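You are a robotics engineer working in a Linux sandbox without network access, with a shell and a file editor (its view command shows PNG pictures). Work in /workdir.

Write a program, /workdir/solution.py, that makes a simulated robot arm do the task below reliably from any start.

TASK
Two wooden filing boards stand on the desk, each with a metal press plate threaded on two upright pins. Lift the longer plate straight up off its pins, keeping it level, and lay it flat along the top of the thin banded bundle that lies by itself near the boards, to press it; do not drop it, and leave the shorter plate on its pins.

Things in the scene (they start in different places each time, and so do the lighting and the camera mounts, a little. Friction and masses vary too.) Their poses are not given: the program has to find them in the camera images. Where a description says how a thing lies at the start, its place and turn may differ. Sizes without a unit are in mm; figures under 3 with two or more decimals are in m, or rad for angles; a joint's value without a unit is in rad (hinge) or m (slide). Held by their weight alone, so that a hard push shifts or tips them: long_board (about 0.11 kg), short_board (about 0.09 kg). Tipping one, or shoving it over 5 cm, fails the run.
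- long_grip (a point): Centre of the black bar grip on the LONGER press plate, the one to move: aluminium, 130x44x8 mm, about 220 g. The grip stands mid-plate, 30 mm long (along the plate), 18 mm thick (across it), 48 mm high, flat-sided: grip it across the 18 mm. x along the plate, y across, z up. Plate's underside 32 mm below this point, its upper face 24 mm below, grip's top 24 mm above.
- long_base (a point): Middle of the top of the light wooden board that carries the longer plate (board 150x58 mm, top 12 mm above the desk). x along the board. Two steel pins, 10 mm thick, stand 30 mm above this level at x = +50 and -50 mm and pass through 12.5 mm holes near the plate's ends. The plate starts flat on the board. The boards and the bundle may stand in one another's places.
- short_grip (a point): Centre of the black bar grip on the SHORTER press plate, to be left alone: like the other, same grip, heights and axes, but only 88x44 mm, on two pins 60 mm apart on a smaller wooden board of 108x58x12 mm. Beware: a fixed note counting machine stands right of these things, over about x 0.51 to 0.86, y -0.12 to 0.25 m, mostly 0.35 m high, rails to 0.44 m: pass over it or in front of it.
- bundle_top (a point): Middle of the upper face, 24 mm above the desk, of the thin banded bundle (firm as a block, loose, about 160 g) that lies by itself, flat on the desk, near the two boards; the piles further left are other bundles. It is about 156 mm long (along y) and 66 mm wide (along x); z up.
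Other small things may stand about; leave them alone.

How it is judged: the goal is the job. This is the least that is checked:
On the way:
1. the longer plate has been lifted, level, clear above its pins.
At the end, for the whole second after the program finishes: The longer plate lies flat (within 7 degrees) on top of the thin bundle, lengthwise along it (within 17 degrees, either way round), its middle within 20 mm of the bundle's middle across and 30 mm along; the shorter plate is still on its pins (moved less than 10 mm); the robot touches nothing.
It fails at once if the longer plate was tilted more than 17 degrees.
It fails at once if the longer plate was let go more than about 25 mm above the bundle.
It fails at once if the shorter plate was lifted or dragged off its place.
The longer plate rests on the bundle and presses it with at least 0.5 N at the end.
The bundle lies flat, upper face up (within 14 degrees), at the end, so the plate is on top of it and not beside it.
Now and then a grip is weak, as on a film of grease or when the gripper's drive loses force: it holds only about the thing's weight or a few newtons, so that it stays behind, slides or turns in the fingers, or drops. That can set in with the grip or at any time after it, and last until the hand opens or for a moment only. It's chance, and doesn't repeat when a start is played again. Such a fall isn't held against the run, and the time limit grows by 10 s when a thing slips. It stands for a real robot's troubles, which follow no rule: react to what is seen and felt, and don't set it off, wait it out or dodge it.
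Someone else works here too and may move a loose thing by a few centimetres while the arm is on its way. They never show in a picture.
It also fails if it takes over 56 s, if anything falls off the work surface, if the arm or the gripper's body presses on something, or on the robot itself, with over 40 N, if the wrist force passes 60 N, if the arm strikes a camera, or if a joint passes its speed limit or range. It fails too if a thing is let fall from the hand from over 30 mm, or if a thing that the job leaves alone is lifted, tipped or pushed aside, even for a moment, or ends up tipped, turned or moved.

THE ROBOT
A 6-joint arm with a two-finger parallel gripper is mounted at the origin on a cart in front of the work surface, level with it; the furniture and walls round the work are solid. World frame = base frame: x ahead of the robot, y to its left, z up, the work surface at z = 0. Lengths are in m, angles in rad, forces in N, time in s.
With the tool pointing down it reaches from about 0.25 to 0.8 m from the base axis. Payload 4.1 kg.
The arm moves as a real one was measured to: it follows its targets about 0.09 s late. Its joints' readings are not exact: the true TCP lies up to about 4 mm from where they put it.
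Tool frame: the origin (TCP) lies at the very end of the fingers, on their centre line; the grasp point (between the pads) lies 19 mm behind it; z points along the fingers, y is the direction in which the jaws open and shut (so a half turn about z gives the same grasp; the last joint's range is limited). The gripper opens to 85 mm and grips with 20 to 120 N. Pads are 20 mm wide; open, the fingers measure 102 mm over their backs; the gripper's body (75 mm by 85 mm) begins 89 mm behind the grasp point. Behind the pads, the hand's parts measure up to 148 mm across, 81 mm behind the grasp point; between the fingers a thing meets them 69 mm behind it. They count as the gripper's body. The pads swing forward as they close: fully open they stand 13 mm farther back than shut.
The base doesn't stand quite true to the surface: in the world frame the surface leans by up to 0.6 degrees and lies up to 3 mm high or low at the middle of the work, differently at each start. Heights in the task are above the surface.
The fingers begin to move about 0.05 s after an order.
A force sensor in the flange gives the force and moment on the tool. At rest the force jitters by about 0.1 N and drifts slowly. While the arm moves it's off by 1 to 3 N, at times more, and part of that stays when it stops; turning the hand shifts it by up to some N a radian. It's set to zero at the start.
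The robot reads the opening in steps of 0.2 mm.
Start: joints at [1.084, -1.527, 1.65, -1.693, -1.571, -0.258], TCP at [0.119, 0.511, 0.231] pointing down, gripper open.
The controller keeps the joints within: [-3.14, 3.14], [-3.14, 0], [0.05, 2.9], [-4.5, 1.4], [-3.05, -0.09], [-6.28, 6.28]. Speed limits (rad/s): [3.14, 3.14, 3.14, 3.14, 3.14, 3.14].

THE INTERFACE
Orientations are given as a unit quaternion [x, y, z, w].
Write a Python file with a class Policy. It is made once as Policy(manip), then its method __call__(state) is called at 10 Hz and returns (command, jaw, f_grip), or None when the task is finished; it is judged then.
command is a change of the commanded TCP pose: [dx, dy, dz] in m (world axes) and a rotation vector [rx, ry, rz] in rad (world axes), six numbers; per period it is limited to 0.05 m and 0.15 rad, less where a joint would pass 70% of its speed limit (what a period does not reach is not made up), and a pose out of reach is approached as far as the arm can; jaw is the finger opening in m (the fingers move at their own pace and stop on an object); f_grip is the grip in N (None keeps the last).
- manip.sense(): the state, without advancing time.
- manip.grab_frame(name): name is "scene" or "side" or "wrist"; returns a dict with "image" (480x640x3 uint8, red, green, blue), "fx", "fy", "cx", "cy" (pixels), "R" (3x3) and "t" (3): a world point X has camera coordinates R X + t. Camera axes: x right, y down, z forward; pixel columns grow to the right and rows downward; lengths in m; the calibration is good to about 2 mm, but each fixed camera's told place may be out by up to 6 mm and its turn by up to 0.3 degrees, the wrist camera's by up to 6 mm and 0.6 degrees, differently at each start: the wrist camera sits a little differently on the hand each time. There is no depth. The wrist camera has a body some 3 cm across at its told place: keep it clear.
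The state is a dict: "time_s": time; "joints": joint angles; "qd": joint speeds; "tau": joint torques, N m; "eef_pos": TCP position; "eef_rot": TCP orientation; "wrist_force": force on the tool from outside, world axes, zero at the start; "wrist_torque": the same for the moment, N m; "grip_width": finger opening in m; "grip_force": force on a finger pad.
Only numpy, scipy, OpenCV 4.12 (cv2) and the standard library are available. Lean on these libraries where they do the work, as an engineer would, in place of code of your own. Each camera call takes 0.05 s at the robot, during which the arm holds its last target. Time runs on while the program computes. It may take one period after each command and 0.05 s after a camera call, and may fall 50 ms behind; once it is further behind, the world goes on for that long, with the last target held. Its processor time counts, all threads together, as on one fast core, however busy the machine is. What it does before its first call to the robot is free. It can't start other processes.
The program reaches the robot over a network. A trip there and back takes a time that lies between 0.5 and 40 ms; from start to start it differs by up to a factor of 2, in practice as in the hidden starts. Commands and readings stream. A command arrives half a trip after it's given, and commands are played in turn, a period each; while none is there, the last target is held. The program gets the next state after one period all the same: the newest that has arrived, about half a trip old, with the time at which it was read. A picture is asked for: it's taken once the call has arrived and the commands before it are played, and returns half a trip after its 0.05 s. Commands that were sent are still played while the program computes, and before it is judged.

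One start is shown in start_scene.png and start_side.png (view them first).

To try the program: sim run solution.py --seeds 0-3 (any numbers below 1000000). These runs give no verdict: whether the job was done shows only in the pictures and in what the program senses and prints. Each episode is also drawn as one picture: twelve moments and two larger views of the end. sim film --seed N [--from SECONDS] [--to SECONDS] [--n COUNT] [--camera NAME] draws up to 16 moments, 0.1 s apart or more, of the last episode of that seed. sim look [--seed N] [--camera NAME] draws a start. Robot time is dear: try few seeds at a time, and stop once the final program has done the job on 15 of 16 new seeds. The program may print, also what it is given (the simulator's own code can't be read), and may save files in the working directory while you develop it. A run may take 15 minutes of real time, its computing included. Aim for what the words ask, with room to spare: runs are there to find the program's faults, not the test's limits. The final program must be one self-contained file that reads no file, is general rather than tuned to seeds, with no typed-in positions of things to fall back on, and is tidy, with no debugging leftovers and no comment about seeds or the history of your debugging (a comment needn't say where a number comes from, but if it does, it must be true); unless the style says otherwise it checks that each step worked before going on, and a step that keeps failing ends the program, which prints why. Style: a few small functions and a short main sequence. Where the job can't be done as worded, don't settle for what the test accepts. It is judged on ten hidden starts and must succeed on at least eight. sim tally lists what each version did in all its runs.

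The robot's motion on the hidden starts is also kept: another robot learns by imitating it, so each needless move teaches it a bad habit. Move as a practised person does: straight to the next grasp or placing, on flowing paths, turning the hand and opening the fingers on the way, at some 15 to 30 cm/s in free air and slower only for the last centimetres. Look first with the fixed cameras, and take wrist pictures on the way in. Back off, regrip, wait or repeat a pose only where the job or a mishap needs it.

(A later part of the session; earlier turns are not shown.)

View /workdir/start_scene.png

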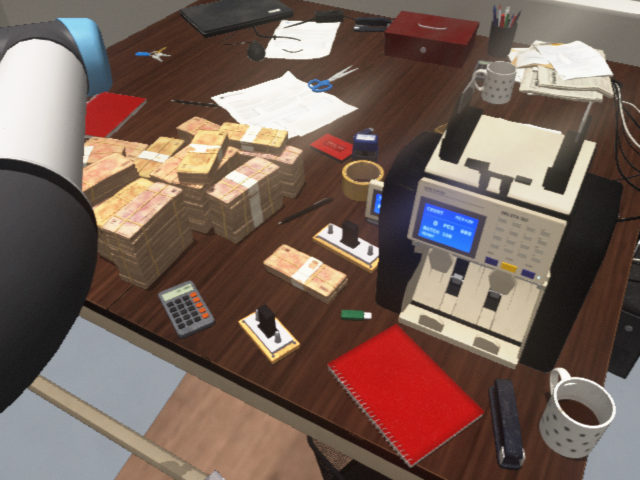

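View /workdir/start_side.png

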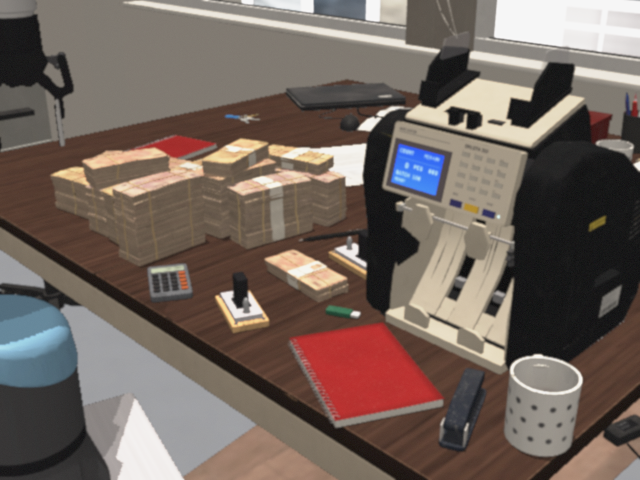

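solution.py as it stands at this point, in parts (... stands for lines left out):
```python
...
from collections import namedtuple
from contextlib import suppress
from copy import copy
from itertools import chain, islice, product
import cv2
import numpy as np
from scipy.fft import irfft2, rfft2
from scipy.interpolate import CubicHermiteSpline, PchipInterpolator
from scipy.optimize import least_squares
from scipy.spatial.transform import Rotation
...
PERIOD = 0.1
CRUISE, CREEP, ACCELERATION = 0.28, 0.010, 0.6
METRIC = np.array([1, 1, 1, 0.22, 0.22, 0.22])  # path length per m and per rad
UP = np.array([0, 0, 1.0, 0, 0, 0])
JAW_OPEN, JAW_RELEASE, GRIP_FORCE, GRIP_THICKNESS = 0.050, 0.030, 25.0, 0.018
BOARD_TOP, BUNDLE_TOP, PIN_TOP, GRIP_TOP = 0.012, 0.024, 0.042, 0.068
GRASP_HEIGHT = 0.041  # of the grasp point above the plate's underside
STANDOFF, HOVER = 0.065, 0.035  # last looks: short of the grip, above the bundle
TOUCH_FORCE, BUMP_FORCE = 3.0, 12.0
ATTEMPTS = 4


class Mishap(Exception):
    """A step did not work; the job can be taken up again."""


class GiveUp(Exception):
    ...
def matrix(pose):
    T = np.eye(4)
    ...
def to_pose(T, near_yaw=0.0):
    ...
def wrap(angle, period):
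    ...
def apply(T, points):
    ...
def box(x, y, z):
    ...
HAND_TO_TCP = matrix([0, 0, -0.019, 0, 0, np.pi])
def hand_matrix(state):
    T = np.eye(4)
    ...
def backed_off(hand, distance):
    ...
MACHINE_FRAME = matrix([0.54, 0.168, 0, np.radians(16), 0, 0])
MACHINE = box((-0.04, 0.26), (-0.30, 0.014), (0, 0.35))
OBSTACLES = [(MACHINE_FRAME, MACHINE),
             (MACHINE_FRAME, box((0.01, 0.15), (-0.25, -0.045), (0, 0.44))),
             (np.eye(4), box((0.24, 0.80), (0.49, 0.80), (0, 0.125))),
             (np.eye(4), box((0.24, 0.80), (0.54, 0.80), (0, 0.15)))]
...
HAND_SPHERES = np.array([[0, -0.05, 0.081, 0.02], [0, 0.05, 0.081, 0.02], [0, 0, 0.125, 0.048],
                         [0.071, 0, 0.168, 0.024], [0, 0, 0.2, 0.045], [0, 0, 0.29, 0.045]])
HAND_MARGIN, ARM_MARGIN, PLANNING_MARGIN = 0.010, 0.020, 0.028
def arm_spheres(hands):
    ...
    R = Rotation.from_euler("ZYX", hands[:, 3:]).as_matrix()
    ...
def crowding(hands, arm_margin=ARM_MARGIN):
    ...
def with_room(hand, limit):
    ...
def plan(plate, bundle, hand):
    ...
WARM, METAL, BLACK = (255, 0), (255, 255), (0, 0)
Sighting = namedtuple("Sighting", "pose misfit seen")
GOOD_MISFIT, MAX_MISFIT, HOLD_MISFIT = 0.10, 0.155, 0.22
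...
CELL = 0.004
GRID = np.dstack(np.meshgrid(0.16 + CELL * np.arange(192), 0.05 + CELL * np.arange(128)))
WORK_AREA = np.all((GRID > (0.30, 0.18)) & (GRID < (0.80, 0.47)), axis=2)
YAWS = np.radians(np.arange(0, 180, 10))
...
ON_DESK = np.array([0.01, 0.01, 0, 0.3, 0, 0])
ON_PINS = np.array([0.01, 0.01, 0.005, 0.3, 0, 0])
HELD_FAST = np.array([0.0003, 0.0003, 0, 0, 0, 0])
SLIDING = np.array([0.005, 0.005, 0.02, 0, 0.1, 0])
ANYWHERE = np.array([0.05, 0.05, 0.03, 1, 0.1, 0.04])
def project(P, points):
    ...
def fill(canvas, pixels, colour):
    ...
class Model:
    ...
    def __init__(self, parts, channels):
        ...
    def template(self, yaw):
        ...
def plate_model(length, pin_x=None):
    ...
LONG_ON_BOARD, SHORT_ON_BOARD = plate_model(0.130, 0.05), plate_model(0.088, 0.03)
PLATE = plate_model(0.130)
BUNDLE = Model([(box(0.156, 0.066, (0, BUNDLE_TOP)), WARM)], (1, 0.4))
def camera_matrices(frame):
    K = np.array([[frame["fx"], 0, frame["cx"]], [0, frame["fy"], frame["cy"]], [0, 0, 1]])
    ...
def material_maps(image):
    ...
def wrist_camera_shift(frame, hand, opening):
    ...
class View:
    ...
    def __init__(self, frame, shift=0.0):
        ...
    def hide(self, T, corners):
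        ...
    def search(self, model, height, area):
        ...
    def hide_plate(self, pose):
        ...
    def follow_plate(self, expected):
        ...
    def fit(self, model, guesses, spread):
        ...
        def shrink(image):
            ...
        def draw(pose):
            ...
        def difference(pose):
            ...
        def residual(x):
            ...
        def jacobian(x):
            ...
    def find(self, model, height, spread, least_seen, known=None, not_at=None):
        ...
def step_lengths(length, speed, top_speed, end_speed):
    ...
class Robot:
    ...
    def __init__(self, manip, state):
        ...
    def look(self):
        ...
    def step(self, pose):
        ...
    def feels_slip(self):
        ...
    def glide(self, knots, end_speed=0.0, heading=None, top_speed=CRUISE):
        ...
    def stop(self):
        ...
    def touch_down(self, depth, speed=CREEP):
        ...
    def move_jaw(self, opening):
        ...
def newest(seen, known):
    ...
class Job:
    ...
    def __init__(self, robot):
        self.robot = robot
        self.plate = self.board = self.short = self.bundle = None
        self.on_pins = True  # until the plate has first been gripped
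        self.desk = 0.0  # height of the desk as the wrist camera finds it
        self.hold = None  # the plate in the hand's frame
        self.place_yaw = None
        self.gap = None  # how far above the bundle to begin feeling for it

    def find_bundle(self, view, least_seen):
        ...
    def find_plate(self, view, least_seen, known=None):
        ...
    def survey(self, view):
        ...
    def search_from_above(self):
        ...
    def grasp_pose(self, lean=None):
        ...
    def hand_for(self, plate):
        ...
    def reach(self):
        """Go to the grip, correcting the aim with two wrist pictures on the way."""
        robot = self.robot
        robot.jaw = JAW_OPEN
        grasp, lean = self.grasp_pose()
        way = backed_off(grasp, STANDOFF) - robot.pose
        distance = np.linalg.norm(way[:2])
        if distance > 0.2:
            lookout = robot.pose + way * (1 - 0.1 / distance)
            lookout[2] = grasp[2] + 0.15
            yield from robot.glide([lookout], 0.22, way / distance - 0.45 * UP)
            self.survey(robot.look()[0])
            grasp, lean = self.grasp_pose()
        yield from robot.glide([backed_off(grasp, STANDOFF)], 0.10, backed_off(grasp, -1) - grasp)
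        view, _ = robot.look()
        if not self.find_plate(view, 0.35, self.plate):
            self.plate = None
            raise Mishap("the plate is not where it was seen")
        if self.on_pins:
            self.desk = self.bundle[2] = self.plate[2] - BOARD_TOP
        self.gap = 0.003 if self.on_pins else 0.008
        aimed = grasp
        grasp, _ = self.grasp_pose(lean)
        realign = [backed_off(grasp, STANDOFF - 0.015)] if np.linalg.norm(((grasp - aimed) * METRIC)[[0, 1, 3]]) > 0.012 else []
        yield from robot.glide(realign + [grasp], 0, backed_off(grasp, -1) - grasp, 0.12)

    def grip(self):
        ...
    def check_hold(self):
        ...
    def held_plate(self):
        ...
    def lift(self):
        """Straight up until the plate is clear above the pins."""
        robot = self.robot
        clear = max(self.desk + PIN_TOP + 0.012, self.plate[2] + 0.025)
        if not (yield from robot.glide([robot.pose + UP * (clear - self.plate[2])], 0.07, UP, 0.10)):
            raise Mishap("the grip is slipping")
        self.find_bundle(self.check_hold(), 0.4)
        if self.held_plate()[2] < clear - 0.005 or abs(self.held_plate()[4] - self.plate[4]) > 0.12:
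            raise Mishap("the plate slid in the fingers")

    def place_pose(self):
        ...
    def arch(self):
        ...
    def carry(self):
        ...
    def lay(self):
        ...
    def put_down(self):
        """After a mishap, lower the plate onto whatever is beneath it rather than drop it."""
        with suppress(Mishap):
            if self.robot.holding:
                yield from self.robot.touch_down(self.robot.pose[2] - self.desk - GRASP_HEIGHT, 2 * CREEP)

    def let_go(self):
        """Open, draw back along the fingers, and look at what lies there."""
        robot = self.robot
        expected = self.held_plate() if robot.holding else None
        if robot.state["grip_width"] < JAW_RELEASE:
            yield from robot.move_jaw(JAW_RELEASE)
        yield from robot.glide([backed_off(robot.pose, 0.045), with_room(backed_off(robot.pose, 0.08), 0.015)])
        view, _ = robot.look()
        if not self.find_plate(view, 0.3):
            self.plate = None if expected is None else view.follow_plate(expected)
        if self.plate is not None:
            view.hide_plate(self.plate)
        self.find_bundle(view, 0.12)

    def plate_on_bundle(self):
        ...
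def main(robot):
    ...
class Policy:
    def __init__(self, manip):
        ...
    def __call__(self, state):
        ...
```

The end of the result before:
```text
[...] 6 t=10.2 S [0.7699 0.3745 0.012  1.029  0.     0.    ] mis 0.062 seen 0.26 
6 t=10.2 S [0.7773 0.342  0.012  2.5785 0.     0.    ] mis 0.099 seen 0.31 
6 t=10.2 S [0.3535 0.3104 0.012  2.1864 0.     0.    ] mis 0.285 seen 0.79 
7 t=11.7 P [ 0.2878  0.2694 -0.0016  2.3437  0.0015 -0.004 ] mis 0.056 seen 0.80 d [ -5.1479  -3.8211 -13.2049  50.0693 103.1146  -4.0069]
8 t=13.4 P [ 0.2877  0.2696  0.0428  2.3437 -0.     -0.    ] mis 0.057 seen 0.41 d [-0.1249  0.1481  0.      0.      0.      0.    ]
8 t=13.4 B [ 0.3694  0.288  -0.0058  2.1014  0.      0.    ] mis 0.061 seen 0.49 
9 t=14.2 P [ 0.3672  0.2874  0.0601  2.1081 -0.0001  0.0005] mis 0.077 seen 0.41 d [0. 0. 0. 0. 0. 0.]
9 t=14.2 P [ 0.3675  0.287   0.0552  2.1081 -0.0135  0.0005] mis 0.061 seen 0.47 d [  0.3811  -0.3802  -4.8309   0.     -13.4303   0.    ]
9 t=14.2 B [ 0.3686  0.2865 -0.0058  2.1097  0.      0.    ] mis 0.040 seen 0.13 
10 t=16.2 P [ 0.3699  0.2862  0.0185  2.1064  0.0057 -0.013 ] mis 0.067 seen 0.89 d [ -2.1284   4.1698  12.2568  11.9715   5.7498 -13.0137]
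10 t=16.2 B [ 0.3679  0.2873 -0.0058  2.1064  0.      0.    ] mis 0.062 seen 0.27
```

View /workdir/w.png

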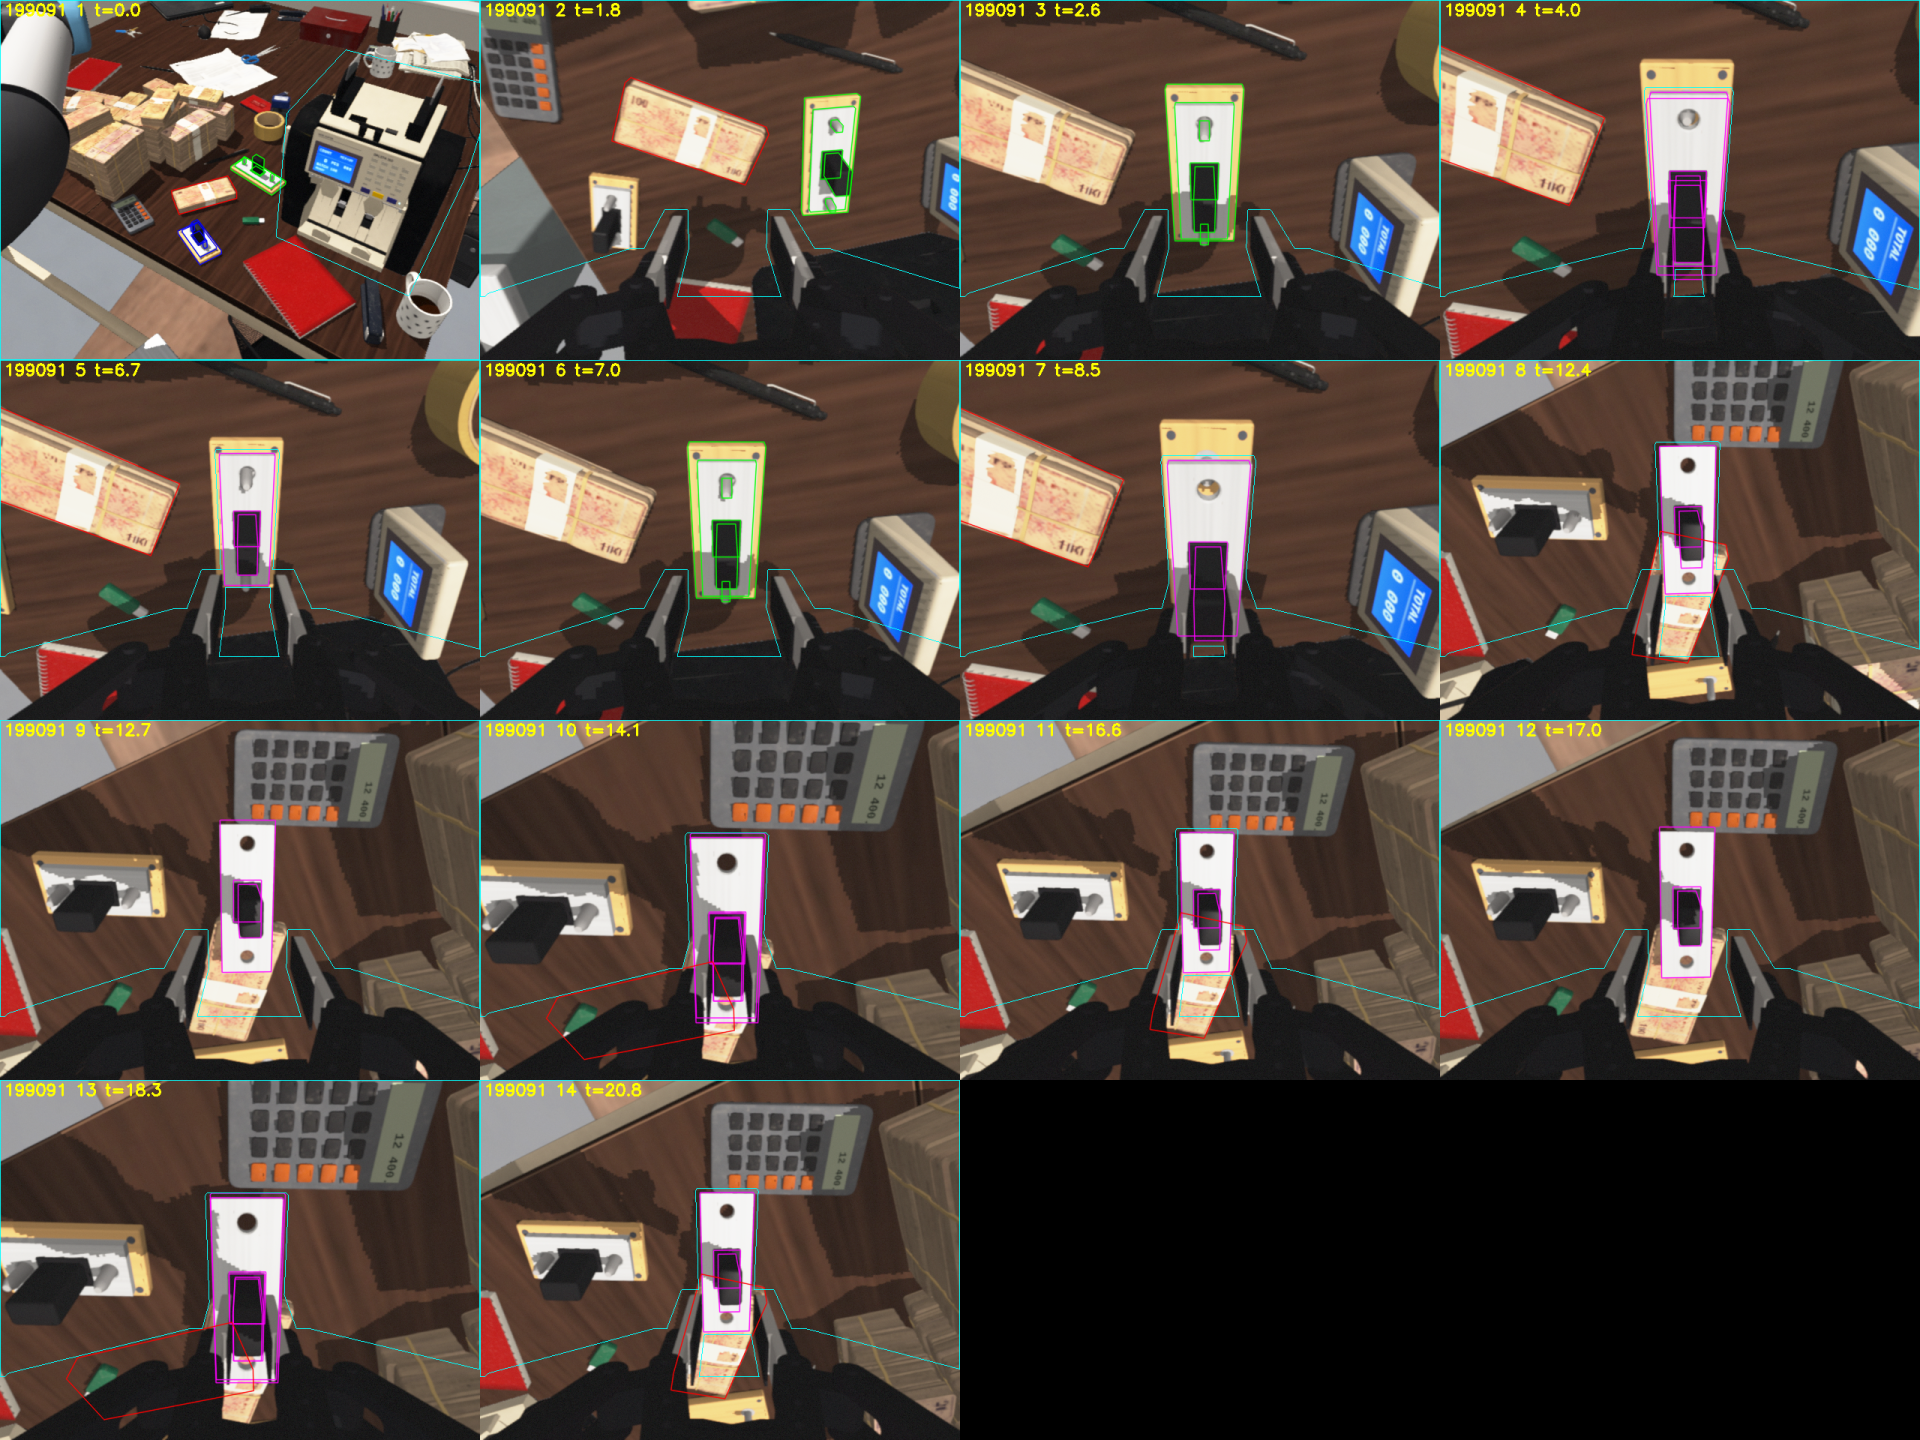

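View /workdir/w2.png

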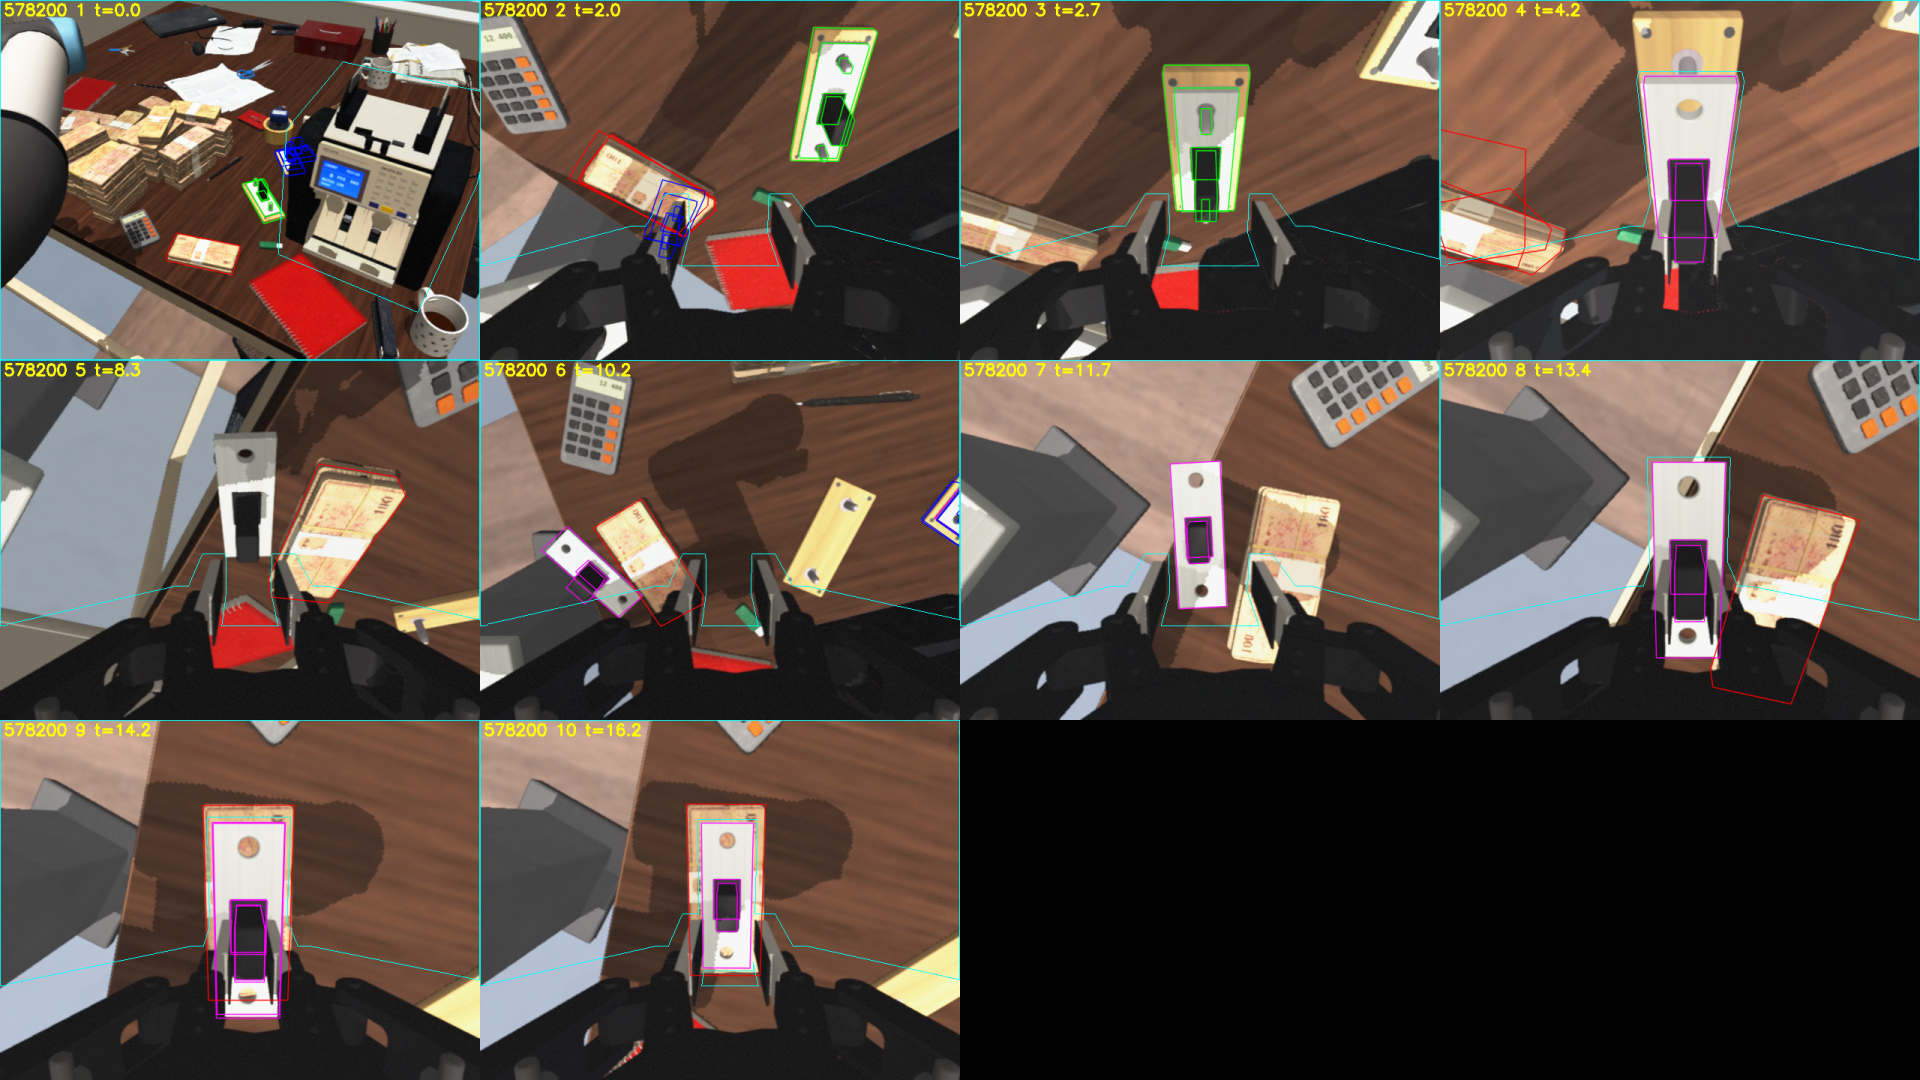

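```bash
cd /workdir; python3 - <<'E'
s=open('solution.py').read()
def R(a,b):
    global s
    assert s.count(a)==1,a
    s=s.replace(a,b)
R('''        self.find_bundle(self.check_hold(), 0.4)
        if self.held_plate()[2] < clear - 0.005 or abs(self.held_plate()[4] - self.plate[4]) > 0.12:
''','''        lowest = clear - self.doubt - 0.006
        self.find_bundle(self.check_hold(), 0.4)
        if self.held_plate()[2] < lowest or abs(self.held_plate()[4] - self.plate[4]) > 0.17:
''')
s=s.replace("self.gap","self.doubt")
R("# how far above the bundle to begin feeling for it","# how far off the plate's height in the hand may be")
R("0.003 if self.on_pins else 0.008","0.003 if self.on_pins else 0.009")
R("GRASP_HEIGHT, 2 * CREEP)","GRASP_HEIGHT, 1.5 * CREEP)")
R("if not self.find_plate(view, 0.3):","if not self.find_plate(view, 0.3, expected):")
R("ATTEMPTS = 4","ATTEMPTS = 5")
open('solution.py','w').write(s)
E
cat solution.py
```

```text
"""Lift the longer press plate off its pins and lay it along the thin bundle.

A pose is (x, y, z, yaw, pitch, roll). A thing's pose is that of the middle of
its underside, x along its length. The hand's pose is that of its grasp point,
with z pointing up the fingers and the wrist camera on its +x side, so that
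pitch leans the hand about the jaw axis and leaves a held plate level.
"""
from collections import namedtuple
from contextlib import suppress
from copy import copy
from itertools import chain, islice, product

import cv2
import numpy as np
from scipy.fft import irfft2, rfft2
from scipy.interpolate import CubicHermiteSpline, PchipInterpolator
from scipy.optimize import least_squares
from scipy.spatial.transform import Rotation

cv2.setNumThreads(1)

PERIOD = 0.1
CRUISE, CREEP, ACCELERATION = 0.28, 0.010, 0.6
METRIC = np.array([1, 1, 1, 0.22, 0.22, 0.22])  # path length per m and per rad
UP = np.array([0, 0, 1.0, 0, 0, 0])
JAW_OPEN, JAW_RELEASE, GRIP_FORCE, GRIP_THICKNESS = 0.050, 0.030, 25.0, 0.018
BOARD_TOP, BUNDLE_TOP, PIN_TOP, GRIP_TOP = 0.012, 0.024, 0.042, 0.068
GRASP_HEIGHT = 0.041  # of the grasp point above the plate's underside
STANDOFF, HOVER = 0.065, 0.035  # last looks: short of the grip, above the bundle
TOUCH_FORCE, BUMP_FORCE = 3.0, 12.0
ATTEMPTS = 5


class Mishap(Exception):
    """A step did not work; the job can be taken up again."""


class GiveUp(Exception):
    """The job cannot be done."""


# ---------------------------------------------------------------- geometry

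def matrix(pose):
    T = np.eye(4)
    T[:3, :3] = Rotation.from_euler("ZYX", pose[3:]).as_matrix()
    T[:3, 3] = pose[:3]
    return T


def to_pose(T, near_yaw=0.0):
    yaw, pitch, roll = Rotation.from_matrix(T[:3, :3]).as_euler("ZYX")
    return np.r_[T[:3, 3], near_yaw + wrap(yaw - near_yaw, 2 * np.pi), pitch, roll]


def wrap(angle, period):
    return (angle + period / 2) % period - period / 2


def apply(T, points):
    return points @ T[:3, :3].T + T[:3, 3]


def box(x, y, z):
    """Corners of a box; each side is a (low, high) span or a centred width."""
    spans = [s if np.ndim(s) else (-s / 2, s / 2) for s in (x, y, z)]
    return np.array(list(product(*spans)))


HAND_TO_TCP = matrix([0, 0, -0.019, 0, 0, np.pi])


def hand_matrix(state):
    T = np.eye(4)
    T[:3, :3] = Rotation.from_quat(state["eef_rot"]).as_matrix()
    T[:3, 3] = state["eef_pos"]
    return T @ np.linalg.inv(HAND_TO_TCP)


def backed_off(hand, distance):
    return np.r_[hand[:3] + distance * matrix(hand)[:3, 2], hand[3:]]


# ---------------------------------------------------------------- clearance

# Fixed obstacles as (frame, corners): the counting machine's body, its rails, the piles.
MACHINE_FRAME = matrix([0.54, 0.168, 0, np.radians(16), 0, 0])
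MACHINE = box((-0.04, 0.26), (-0.30, 0.014), (0, 0.35))
OBSTACLES = [(MACHINE_FRAME, MACHINE),
             (MACHINE_FRAME, box((0.01, 0.15), (-0.25, -0.045), (0, 0.44))),
             (np.eye(4), box((0.24, 0.80), (0.49, 0.80), (0, 0.125))),
             (np.eye(4), box((0.24, 0.80), (0.54, 0.80), (0, 0.15)))]
# Spheres (x, y, z, radius) round the knuckles, body, camera and last wrist link.
HAND_SPHERES = np.array([[0, -0.05, 0.081, 0.02], [0, 0.05, 0.081, 0.02], [0, 0, 0.125, 0.048],
                         [0.071, 0, 0.168, 0.024], [0, 0, 0.2, 0.045], [0, 0, 0.29, 0.045]])
HAND_MARGIN, ARM_MARGIN, PLANNING_MARGIN = 0.010, 0.020, 0.028


def arm_spheres(hands):
    """Centres and radii of spheres covering hand, wrist and forearm, and spare reach."""
    R = Rotation.from_euler("ZYX", hands[:, 3:]).as_matrix()
    centres = list(hands[:, :3] + np.einsum("nij,kj->kni", R, HAND_SPHERES[:, :3]))
    wrist = centres[-1]
    pan = np.arctan2(wrist[:, 1], wrist[:, 0]) - np.arcsin(0.134 / np.hypot(*wrist[:, :2].T))
    left = np.c_[-np.sin(pan), np.cos(pan), 0 * pan]
    outward = np.cross(left, R[:, :, 2])
    forearm_end = wrist - 0.1 * outward / np.linalg.norm(outward, axis=1)[:, None] - 0.127 * left
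    span = forearm_end - [0, 0, 0.163]
    reach = np.linalg.norm(span, axis=1)[:, None]
    along = np.minimum((0.392 ** 2 - 0.425 ** 2 + reach ** 2) / (2 * reach), 0.392)
    to_elbow = (np.cross(span, left) * np.sqrt(0.392 ** 2 - along ** 2) - span * along) / reach
    centres += [forearm_end + s * to_elbow for s in (0.1, 0.2, 0.3, 0.4)]
    centres += [forearm_end + s * left for s in np.linspace(-0.02, 0.127, 6)]
    return np.array(centres), np.r_[HAND_SPHERES[:, 3], [0.043] * 10], 0.80 - reach[:, 0]


def crowding(hands, arm_margin=ARM_MARGIN):
    """How far the gripper and the arm come within their margins of the obstacles, per hand pose."""
    centres, radii, spare_reach = arm_spheres(np.atleast_2d(hands))
    gap = np.inf
    for frame, corners in OBSTACLES:
        local = apply(np.linalg.inv(frame), centres)
        out = np.maximum(corners[0] - local, local - corners[-1])
        distance = np.linalg.norm(np.maximum(out, 0), axis=2) + np.minimum(out.max(axis=2), 0)
        gap = np.minimum(gap, distance - radii[:, None])
    arm_gap = np.minimum(gap[5:].min(axis=0), spare_reach)
    return np.maximum(HAND_MARGIN - gap[:5].min(axis=0), 0) + np.maximum(arm_margin - arm_gap, 0)


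def with_room(hand, limit):
    """The hand's pose, eased out of any crowding by moving the plate's ends `limit` at most."""
    if crowding(hand)[0] == 0:
        return hand
    shifts = np.array(list(product(np.linspace(-1, 1, 7), repeat=3)))
    shifts = limit * shifts[np.linalg.norm(shifts, axis=1) < 1.06]
    hands = np.tile(hand, (len(shifts), 1))
    hands[:, [0, 1, 3]] += shifts / (1, 1, 0.065)
    return hands[np.argmin(3 * crowding(hands) + np.linalg.norm(shifts, axis=1))]


def plan(plate, bundle, hand):
    """Grasp yaw, lean and placing yaw with the least turning that keeps the arm off the machine.

    The hand only leans towards its camera, which then sees past the held plate.
    """
    options = []
    for flip, long_way, lean in product((0, 1), (0, 1), np.radians(np.arange(0, 46, 5))):
        first, second = wrap(plate[3] - hand[3], np.pi), wrap(bundle[3] - plate[3], np.pi)
        first -= flip * np.copysign(np.pi, first)
        second -= long_way * np.copysign(np.pi, second)
        options.append((hand[3] + first, lean, hand[3] + first + second))
    yaw, lean, end_yaw = np.array(options).T
    worst = np.zeros((3, len(yaw)))  # at the grasp, on the way, at the bundle
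    for stage, s in ((0, 0), (1, 0.25), (1, 0.5), (1, 0.75), (2, 1)):
        point = (1 - s) * plate[:3] + s * (bundle[:3] + [0, 0, BUNDLE_TOP])
        point = np.tile(point + [0, 0, GRASP_HEIGHT + 0.04 * (stage == 1)], (len(yaw), 1))
        hands = np.c_[point, (1 - s) * yaw + s * end_yaw, lean, 0 * yaw]
        worst[stage] = np.maximum(worst[stage], crowding(hands, PLANNING_MARGIN))
    turning = 0.6 * np.abs(yaw - hand[3]) + np.abs(end_yaw - yaw) + lean + np.abs(lean - hand[4]) / 2
    wound_up = np.abs(np.c_[yaw, end_yaw] - np.pi / 2).max(axis=1) > 4.5
    best = np.argmin(turning + 120 * worst.sum(axis=0) + 100 * wound_up)
    if worst[:, best].max() > PLANNING_MARGIN + 0.03:
        raise GiveUp("every way to the plate and the bundle runs the arm into the counting machine")
    return options[best]


# ---------------------------------------------------------------- vision

# Pictures are reduced to two channels: brighter than the desk, and bare metal.
WARM, METAL, BLACK = (255, 0), (255, 255), (0, 0)
Sighting = namedtuple("Sighting", "pose misfit seen")
GOOD_MISFIT, MAX_MISFIT, HOLD_MISFIT = 0.10, 0.155, 0.22
# The desk area that is searched, as a grid of cells.
CELL = 0.004
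GRID = np.dstack(np.meshgrid(0.16 + CELL * np.arange(192), 0.05 + CELL * np.arange(128)))
WORK_AREA = np.all((GRID > (0.30, 0.18)) & (GRID < (0.80, 0.47)), axis=2)
YAWS = np.radians(np.arange(0, 180, 10))
# How far a fit may be expected to stray in each pose coordinate.
ON_DESK = np.array([0.01, 0.01, 0, 0.3, 0, 0])
ON_PINS = np.array([0.01, 0.01, 0.005, 0.3, 0, 0])
HELD_FAST = np.array([0.0003, 0.0003, 0, 0, 0, 0])
SLIDING = np.array([0.005, 0.005, 0.02, 0, 0.1, 0])
ANYWHERE = np.array([0.05, 0.05, 0.03, 1, 0.1, 0.04])


def project(P, points):
    uvw = points @ P[:, :3].T + P[:, 3]
    return uvw[..., :2] / np.maximum(uvw[..., 2:], 0.01)


def fill(canvas, pixels, colour):
    cv2.fillConvexPoly(canvas, cv2.convexHull(np.int32(pixels * 16)), colour, shift=4)


class Model:
    """Coloured boxes, bottom first; `channels` weighs the two channels in a comparison."""

    def __init__(self, parts, channels):
        self.parts, self.channels = parts, np.float32(channels)
        self.spectra = np.conj(rfft2(np.float32([self.template(yaw) for yaw in YAWS])))

    def template(self, yaw):
        """Plan view in which each visible cell earns 0.35, less its difference from the picture."""
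        rows, columns = WORK_AREA.shape
        T = matrix([columns // 2, rows // 2, 0, yaw, 0, 0])
        drawing = np.zeros((rows, columns, 2), np.uint8)
        for corners, colour in self.parts:
            fill(drawing, apply(T, corners / CELL)[:, :2], colour)
        region = cv2.dilate(drawing[..., 0], np.ones((5, 5)))[..., None] / 255 * self.channels
        wanted = drawing / 255
        template = np.dstack([region * (2 * wanted - 1), (region * (0.35 - wanted)).sum(axis=2)])
        return np.fft.ifftshift(template, axes=(0, 1)).transpose(2, 0, 1)


def plate_model(length, pin_x=None):
    """A press plate; with `pin_x`, together with its board and pins."""
    # Drawing fattens a box by about 1 mm, and the grip's corners are round: the sizes allow for that.
    plate = [(box(length - 0.001, 0.043, (0, 0.008)), METAL)]
    grip = [(box(0.035, 0.0225, (0.008, 0.010)), BLACK), (box(0.028, 0.015, (0.008, 0.055)), BLACK)]
    if pin_x is None:
        return Model(plate + grip, (0, 1))
    board = [(box(length + 0.019, 0.057, (-BOARD_TOP, 0)), WARM)]
    pins = [(box(0.007, 0.007, (0.008, 0.027)) + [x, 0, 0], METAL) for x in (-pin_x, pin_x)]
    return Model(board + plate + pins + grip, (1, 1))


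LONG_ON_BOARD, SHORT_ON_BOARD = plate_model(0.130, 0.05), plate_model(0.088, 0.03)
PLATE = plate_model(0.130)
BUNDLE = Model([(box(0.156, 0.066, (0, BUNDLE_TOP)), WARM)], (1, 0.4))


def camera_matrices(frame):
    K = np.array([[frame["fx"], 0, frame["cx"]], [0, frame["fy"], frame["cy"]], [0, 0, 1]])
    return K, np.vstack([np.c_[frame["R"], frame["t"]], [0, 0, 0, 1]])


def material_maps(image):
    red, green, blue = cv2.split(cv2.GaussianBlur(image, (3, 3), 0.7).astype(np.float32) + 1)
    r, g, b = red[::6, ::6], green[::6, ::6], blue[::6, ::6]
    desk = (r > 1.3 * g) & (r < 1.9 * g) & (g > b) & (g < 1.5 * b) & (g < 100)
    level = float(np.percentile(g[desk] if desk.any() else g, 65))
    bright = np.clip((green / level - 1.22) / 0.3, 0, 1)
    tint_limit = np.clip(34 - 1.1 * (green - 225), 12, 34)  # overexposure bleaches the paper
    return cv2.merge([bright, bright * np.clip(0.5 + (tint_limit - red + blue) / 10, 0, 1)])


def wrist_camera_shift(frame, hand, opening):
    """Error of the wrist camera's told place, in its own axes, from the two open pads."""
    K, extrinsic = camera_matrices(frame)
    to_camera = extrinsic @ hand
    darkness = np.clip(100 - frame["image"].max(axis=2).astype(np.float32), 0, 50)
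    tips, found = [], []
    for y in np.array([-0.5, 0.5]) * (opening + 0.0008):  # the dark pads show about a pixel thin
        tip = apply(to_camera, np.array([0, y, -0.006]))
        pad = project(K @ to_camera[:3], box(0.02, (y, y), (-0.006, 0.03)))
        pixel = project(K @ np.eye(3, 4), tip)
        u, v = np.int32(pixel) - (16, 34)
        template = np.zeros((68, 32), np.float32)
        fill(template, pad - (u, v), 1)
        score = cv2.matchTemplate(darkness[v - 26:v + 94, u - 26:u + 58], template, cv2.TM_CCOEFF_NORMED)
        _, best, _, place = cv2.minMaxLoc(score)
        if best < 0.6:
            print("finger pads not recognised: using the wrist camera's told place")
            return np.zeros(3)
        tips.append(tip)
        found.append(pixel + place - 26)
    return least_squares(lambda d: (project(K @ np.eye(3, 4), tips + d) - found).ravel(), np.zeros(3)).x


class View:
    """One picture, in which box models are searched for and fitted."""

    def __init__(self, frame, shift=0.0):
        K, extrinsic = camera_matrices(frame)
        extrinsic[:3, 3] += shift
        self.P, self.focal, self.eye = K @ extrinsic[:3], K[0, 0], np.linalg.inv(extrinsic)[:3, 3]
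        self.maps = material_maps(frame["image"])
        self.visible = np.ones(self.maps.shape[:2], np.float32)

    def hide(self, T, corners):
        fill(self.visible, project(self.P @ T, corners), 0)

    def search(self, model, height, area):
        """Best matches, best first, of the model's plan view with the picture laid flat."""
        pixels = np.float32(project(self.P, np.dstack([GRID, np.full(area.shape, height + 0.01)])))
        maps, visible = (cv2.remap(m, pixels, None, cv2.INTER_LINEAR) for m in (self.maps, self.visible))
        evidence = np.stack([*cv2.split(maps), np.ones_like(visible)]) * visible
        scores = irfft2((model.spectra * rfft2(evidence)).sum(axis=1))
        best = scores.max(axis=0) * area
        while best.max() > 10:
            i, j = np.unravel_index(best.argmax(), best.shape)
            yield np.r_[GRID[i, j], height, YAWS[scores[:, i, j].argmax()], 0, 0]
            cv2.circle(best, (j, i), 8, 0, cv2.FILLED)

    def hide_plate(self, pose):
        self.hide(matrix(pose), box(0.134, 0.048, (0, 0.008)))
        self.hide(matrix(pose), box(0.032, 0.020, (0, 0.056)))

    def follow_plate(self, expected):
        """Pose of the plate, which is taken to be as expected unless clearly seen to differ."""
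        view = copy(self)
        view.visible = self.visible.copy()
        for side in (-1, 1):  # the bundle's white band may lie behind these edges
            view.hide(matrix(expected), box(0.05, (side * 0.016, side * 0.045), (-0.01, 0.008)))
        kept = view.fit(PLATE, expected, HELD_FAST)
        if kept.misfit < 0.07:
            return expected
        shifted = view.fit(PLATE, expected - np.outer(np.arange(0, 0.036, 0.003), UP), SLIDING)
        best = shifted if shifted.misfit < kept.misfit - 0.04 else kept._replace(pose=expected)
        return best.pose if best.misfit < HOLD_MISFIT else None

    def fit(self, model, guesses, spread):
        """Refine the best of the guessed poses by drawing the model and comparing it with the picture."""
        guesses = np.atleast_2d(guesses)
        guess = guesses[len(guesses) // 2]
        outline = project(self.P @ matrix(guess), np.vstack([c for c, _ in model.parts]))
        scale = (self.P @ np.r_[guess[:3], 1])[2] / self.focal / 0.002  # to cells of 2 mm
        low = np.maximum(outline.min(axis=0) * scale - 8, 0)
        high = np.minimum(outline.max(axis=0) * scale + 8, np.array(self.visible.shape[::-1]) * scale)
        size = np.int32(high - low)
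< truncated lines 321-401 >
...d_matrix(state), state["grip_width"])

    def look(self):
        """A wrist picture with the hand's own parts masked, and where the hand was."""
        frame = self.manip.grab_frame("wrist")
        view = View(frame, self.camera_shift)
        hand = np.linalg.inv(camera_matrices(frame)[1]) @ self.mount
        half = self.state["grip_width"] / 2
        for side in (-1, 1):
            finger = box(0.024, (side * (half - 0.001), side * (half + 0.012)), (-0.02, 0.05))
            root = box((-0.05, 0.015), (side * half, side * (half + 0.016)), (0.04, 0.11))
            knuckle = box((-0.05, 0.016), (side * half, side * 0.076), (0.075, 0.11))
            view.hide(hand, finger)
            view.hide(hand, np.vstack([root, knuckle]))
        view.hide(hand, box((-0.05, 0.018), 0.16, (0.08, 0.11)))
        return view, hand

    def step(self, pose):
        before, after = matrix(self.pose) @ HAND_TO_TCP, matrix(pose) @ HAND_TO_TCP
        turn = Rotation.from_matrix(after[:3, :3] @ before[:3, :3].T).as_rotvec()
        self.pose, self.velocity = pose, (pose - self.pose) / PERIOD
        yield np.r_[after[:3, 3] - before[:3, 3], turn], self.jaw, GRIP_FORCE
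        if self.holding and self.state["grip_width"] < GRIP_THICKNESS - 0.005:
            self.holding = False
            raise Mishap("the plate slipped out of the fingers")

    def feels_slip(self):
        """The pads sink in further as a grip slides out of them, and ease when the drive weakens."""
        width = self.state["grip_width"]
        changed = self.held_width is not None and abs(width - self.held_width) > 0.0004
        if changed or self.held_width is None:
            self.held_width = width
        return changed

    def glide(self, knots, end_speed=0.0, heading=None, top_speed=CRUISE):
        """Flow from the present motion through `knots`, ending along `heading`; False if a slip cuts it short."""
        points = np.vstack([self.pose, knots])
        chords = np.r_[0, np.cumsum(np.linalg.norm(np.diff(points, axis=0) * METRIC, axis=1) + 1e-6)]
        tangents = PchipInterpolator(chords, points).derivative()(chords)
        speed = np.linalg.norm(self.velocity * METRIC)
        if speed > CREEP / 2:
            tangents[0] = self.velocity / speed
        if heading is not None:
            tangents[-1] = heading / np.linalg.norm(heading * METRIC)
        spline = CubicHermiteSpline(chords, points, tangents)
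        u = np.linspace(0, chords[-1], 200)
        arc = np.r_[0, np.cumsum(np.linalg.norm(np.diff(spline(u), axis=0) * METRIC, axis=1))]
        for pose in spline(np.interp(np.cumsum(step_lengths(arc[-1], speed, top_speed, end_speed)), arc, u)):
            yield from self.step(pose)
            if -self.state["wrist_force"] @ self.velocity[:3] > BUMP_FORCE * np.linalg.norm(self.velocity[:3]):
                yield from self.stop()
                raise Mishap("the hand met something")
            if self.holding and self.feels_slip():
                return False
        if end_speed == 0:
            self.velocity = np.zeros(6)
        return True

    def stop(self):
        """Take back the part of the commanded motion that the arm has not yet made."""
        yield from self.step(to_pose(hand_matrix(self.state), self.pose[3]))
        self.velocity = np.zeros(6)

    def touch_down(self, depth, speed=CREEP):
        """Creep down until the load is felt to land, or by `depth` at most."""
        forces = []
        for _ in range(int(depth / (speed * PERIOD))):
            yield from self.step(self.pose - UP * speed * PERIOD)
            forces.append(self.state["wrist_force"][2])
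            if forces[-1] - min(forces) > TOUCH_FORCE:
                break
        yield from self.stop()

    def move_jaw(self, opening):
        """Move the fingers and wait until they are there or press on something."""
        self.jaw, self.holding, self.held_width = opening, False, None
        for period in range(10):
            before = self.state["grip_width"]
            yield from self.step(self.pose)
            width = self.state["grip_width"]
            pressing = opening < width and self.state["grip_force"] > GRIP_FORCE / 2
            if pressing or abs(width - opening) < 0.004 or (period > 1 and width == before):
                return


# ---------------------------------------------------------------- the job

def newest(seen, known):
    return known if seen is None else seen


class Job:
    """What is known of the things, and the steps that move the plate."""

    def __init__(self, robot):
        self.robot = robot
        self.plate = self.board = self.short = self.bundle = None
        self.on_pins = True  # until the plate has first been gripped
        self.desk = 0.0  # height of the desk as the wrist camera finds it
        self.hold = None  # the plate in the hand's frame
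        self.place_yaw = None
        self.doubt = None  # how far off the plate's height in the hand may be

    def find_bundle(self, view, least_seen):
        bundle = view.find(BUNDLE, self.desk, ON_DESK, least_seen, self.bundle, self.board)
        self.bundle = newest(bundle, self.bundle)
        return bundle is not None

    def find_plate(self, view, least_seen, known=None):
        if self.on_pins:
            plate = view.find(LONG_ON_BOARD, self.desk + BOARD_TOP, ON_PINS, least_seen, known)
            self.board = newest(plate, self.board)
        else:
            plate = view.find(PLATE, self.desk + BOARD_TOP, ANYWHERE, least_seen, known, self.short)
            if plate is not None:
                plate[4:] *= np.abs(plate[4:]) > 0.06  # a smaller tilt is only noise
                shift = plate - self.board
                self.on_pins = np.linalg.norm(shift[:3] * (1, 1, 0.6)) < 0.007 and not plate[4:].any()
        self.plate = newest(plate, self.plate)
        return plate is not None

    def survey(self, view):
        """Update all the things from one picture."""
        self.find_plate(view, 0.4)
        self.find_bundle(view, 0.25)
        if self.short is None:
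            self.short = view.find(SHORT_ON_BOARD, BOARD_TOP, ON_DESK, 0.4, not_at=self.board)

    def search_from_above(self):
        """For a thing that is hidden or lost: rise and look down along the work area."""
        robot = self.robot
        middle = GRID[WORK_AREA].mean(axis=0)
        yaw = robot.pose[3] + wrap(np.pi / 2 - robot.pose[3], 2 * np.pi)
        for offset in (-0.08, 0.08):
            above = np.r_[middle + (offset, 0.03), 0.26, yaw, 0, 0]
            rise = [backed_off(robot.pose, 0.08)] if robot.pose[2] < 0.2 else []
            yield from robot.glide(rise + [above])
            self.survey(robot.look()[0])
            if self.plate is not None and self.bundle is not None:
                return
        raise GiveUp("cannot find the " + ("longer plate" if self.plate is None else "bundle"))

    def grasp_pose(self, lean=None):
        """The hand on the grip; `lean` is planned anew unless given."""
        yaw = self.robot.pose[3]
        if lean is None:
            yaw, lean, self.place_yaw = plan(self.plate, self.bundle, self.robot.pose)
        half_turn = np.pi * np.round((yaw - self.plate[3]) / np.pi)
        self.plate = to_pose(matrix(self.plate) @ matrix([0, 0, 0, half_turn, 0, 0]), yaw)
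        self.hold = np.linalg.inv(matrix([0, 0, GRASP_HEIGHT, 0, lean, 0]))
        return self.hand_for(self.plate), lean

    def hand_for(self, plate):
        return to_pose(matrix(plate) @ np.linalg.inv(self.hold), plate[3])

    def reach(self):
        """Go to the grip, correcting the aim with two wrist pictures on the way."""
        robot = self.robot
        robot.jaw = JAW_OPEN
        grasp, lean = self.grasp_pose()
        way = backed_off(grasp, STANDOFF) - robot.pose
        distance = np.linalg.norm(way[:2])
        if distance > 0.2:
            lookout = robot.pose + way * (1 - 0.1 / distance)
            lookout[2] = grasp[2] + 0.15
            yield from robot.glide([lookout], 0.22, way / distance - 0.45 * UP)
            self.survey(robot.look()[0])
            grasp, lean = self.grasp_pose()
        yield from robot.glide([backed_off(grasp, STANDOFF)], 0.10, backed_off(grasp, -1) - grasp)
        view, _ = robot.look()
        if not self.find_plate(view, 0.35, self.plate):
            self.plate = None
            raise Mishap("the plate is not where it was seen")
        if self.on_pins:
            self.desk = self.bundle[2] = self.plate[2] - BOARD_TOP
        self.doubt = 0.003 if self.on_pins else 0.009
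        aimed = grasp
        grasp, _ = self.grasp_pose(lean)
        realign = [backed_off(grasp, STANDOFF - 0.015)] if np.linalg.norm(((grasp - aimed) * METRIC)[[0, 1, 3]]) > 0.012 else []
        yield from robot.glide(realign + [grasp], 0, backed_off(grasp, -1) - grasp, 0.12)

    def grip(self):
        robot = self.robot
        yield from robot.move_jaw(0.0)
        self.on_pins = False
        if abs(robot.state["grip_width"] - GRIP_THICKNESS) > 0.004:
            raise Mishap("the fingers did not close on the grip")
        robot.holding = True

    def check_hold(self):
        """Picture the plate in the hand and allow for any slip. Returns the view past the plate."""
        view, hand = self.robot.look()
        expected = to_pose(hand @ self.hold)
        plate = view.follow_plate(expected)
        if plate is None:
            raise Mishap("the plate is not in the hand as it should be")
        if plate is not expected:
            print("the plate has shifted in the fingers")
            self.hold, self.doubt = np.linalg.inv(hand) @ matrix(plate), 0.012
        view.hide_plate(plate)
        return view

    def held_plate(self):
        return to_pose(matrix(self.robot.pose) @ self.hold, self.robot.pose[3])

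    def lift(self):
        """Straight up until the plate is clear above the pins."""
        robot = self.robot
        clear = max(self.desk + PIN_TOP + 0.012, self.plate[2] + 0.025)
        if not (yield from robot.glide([robot.pose + UP * (clear - self.plate[2])], 0.07, UP, 0.10)):
            raise Mishap("the grip is slipping")
        lowest = clear - self.doubt - 0.006
        self.find_bundle(self.check_hold(), 0.4)
        if self.held_plate()[2] < lowest or abs(self.held_plate()[4] - self.plate[4]) > 0.17:
            raise Mishap("the plate slid in the fingers")

    def place_pose(self):
        """The plate on the bundle, a little off centre if the machine leaves the hand no room."""
        self.place_yaw += wrap(self.bundle[3] - self.place_yaw, np.pi)
        place = np.r_[self.bundle[:2], self.desk + BUNDLE_TOP, self.place_yaw, 0, 0]
        hand = self.hand_for(place)
        return place + with_room(hand, 0.011) - hand

    def arch(self):
        """The plate's way to just above the bundle, high enough for the other grip if it is near."""
        start, end = self.held_plate(), self.place_pose() + UP * HOVER
        way = end - start
        if np.linalg.norm(way[:2]) < 0.03:
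            return [end]
        height = self.desk + GRIP_TOP + 0.018
        route = np.linspace(start[:2], end[:2], 20)
        if self.short is not None and np.linalg.norm(route - self.short[:2], axis=1).min() > 0.10:
            height = self.desk + PIN_TOP + 0.028
        bend = min(0.3, 0.035 / np.linalg.norm(way * METRIC))
        shoulders = np.array([start + way * bend, end - way * bend])
        shoulders[:, 2] = max(height, start[2])
        return [*shoulders, end]

    def carry(self):
        while not (yield from self.robot.glide([self.hand_for(p) for p in self.arch()], 0.06, -UP)):
            self.check_hold()

    def lay(self):
        """Look past the plate for the bundle, follow it if it was moved, and set the plate on it."""
        for _ in range(ATTEMPTS):
            if not self.find_bundle(self.check_hold(), 0.08):
                print("the bundle is hidden: going by where it was last seen")
            place = self.place_pose()
            far = np.linalg.norm((place - self.held_plate())[:2]) > 0.012
            heights = [self.doubt + 0.012, self.doubt] if far else [self.doubt]
            knots = [self.hand_for(place + UP * height) for height in heights]
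            if (yield from self.robot.glide(knots, 2 * CREEP, -UP, 0.12 if far else 0.08)):
                yield from self.robot.touch_down(self.doubt + 0.015)
                return
        raise Mishap("the plate keeps slipping")

    def put_down(self):
        """After a mishap, lower the plate onto whatever is beneath it rather than drop it."""
        with suppress(Mishap):
            if self.robot.holding:
                yield from self.robot.touch_down(self.robot.pose[2] - self.desk - GRASP_HEIGHT, 1.5 * CREEP)

    def let_go(self):
        """Open, draw back along the fingers, and look at what lies there."""
        robot = self.robot
        expected = self.held_plate() if robot.holding else None
        if robot.state["grip_width"] < JAW_RELEASE:
            yield from robot.move_jaw(JAW_RELEASE)
        yield from robot.glide([backed_off(robot.pose, 0.045), with_room(backed_off(robot.pose, 0.08), 0.015)])
        view, _ = robot.look()
        if not self.find_plate(view, 0.3, expected):
            self.plate = None if expected is None else view.follow_plate(expected)
        if self.plate is not None:
            view.hide_plate(self.plate)
        self.find_bundle(view, 0.12)

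    def plate_on_bundle(self):
        if self.plate is None or self.bundle is None:
            return False
        along, across, _, yaw, _, _ = to_pose(np.linalg.inv(matrix(self.bundle)) @ matrix(self.plate))
        return abs(along) < 0.022 and abs(across) < 0.016 and abs(wrap(yaw, np.pi)) < 0.2


def main(robot):
    job = Job(robot)
    scene = View(robot.manip.grab_frame("scene"))
    scene.hide(MACHINE_FRAME, MACHINE)
    job.survey(scene)
    for _ in range(ATTEMPTS):
        try:
            if job.plate is None or job.bundle is None:
                yield from job.search_from_above()
            yield from job.reach()
            yield from job.grip()
            yield from job.lift()
            yield from job.carry()
            yield from job.lay()
        except Mishap as mishap:
            print(mishap)
            yield from job.put_down()
        yield from job.let_go()
        if job.plate_on_bundle():
            print("done: the plate lies on the bundle")
            return
    raise GiveUp(f"the plate is not on the bundle after {ATTEMPTS} attempts")


class Policy:
    def __init__(self, manip):
        self.manip, self.robot, self.commands = manip, None, None

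    def __call__(self, state):
        if self.robot is None:
            self.robot = Robot(self.manip, state)
            self.commands = main(self.robot)
        self.robot.state = state
        try:
            return next(self.commands, None)
        except GiveUp as reason:
            print("giving up:", reason)
            return None
```

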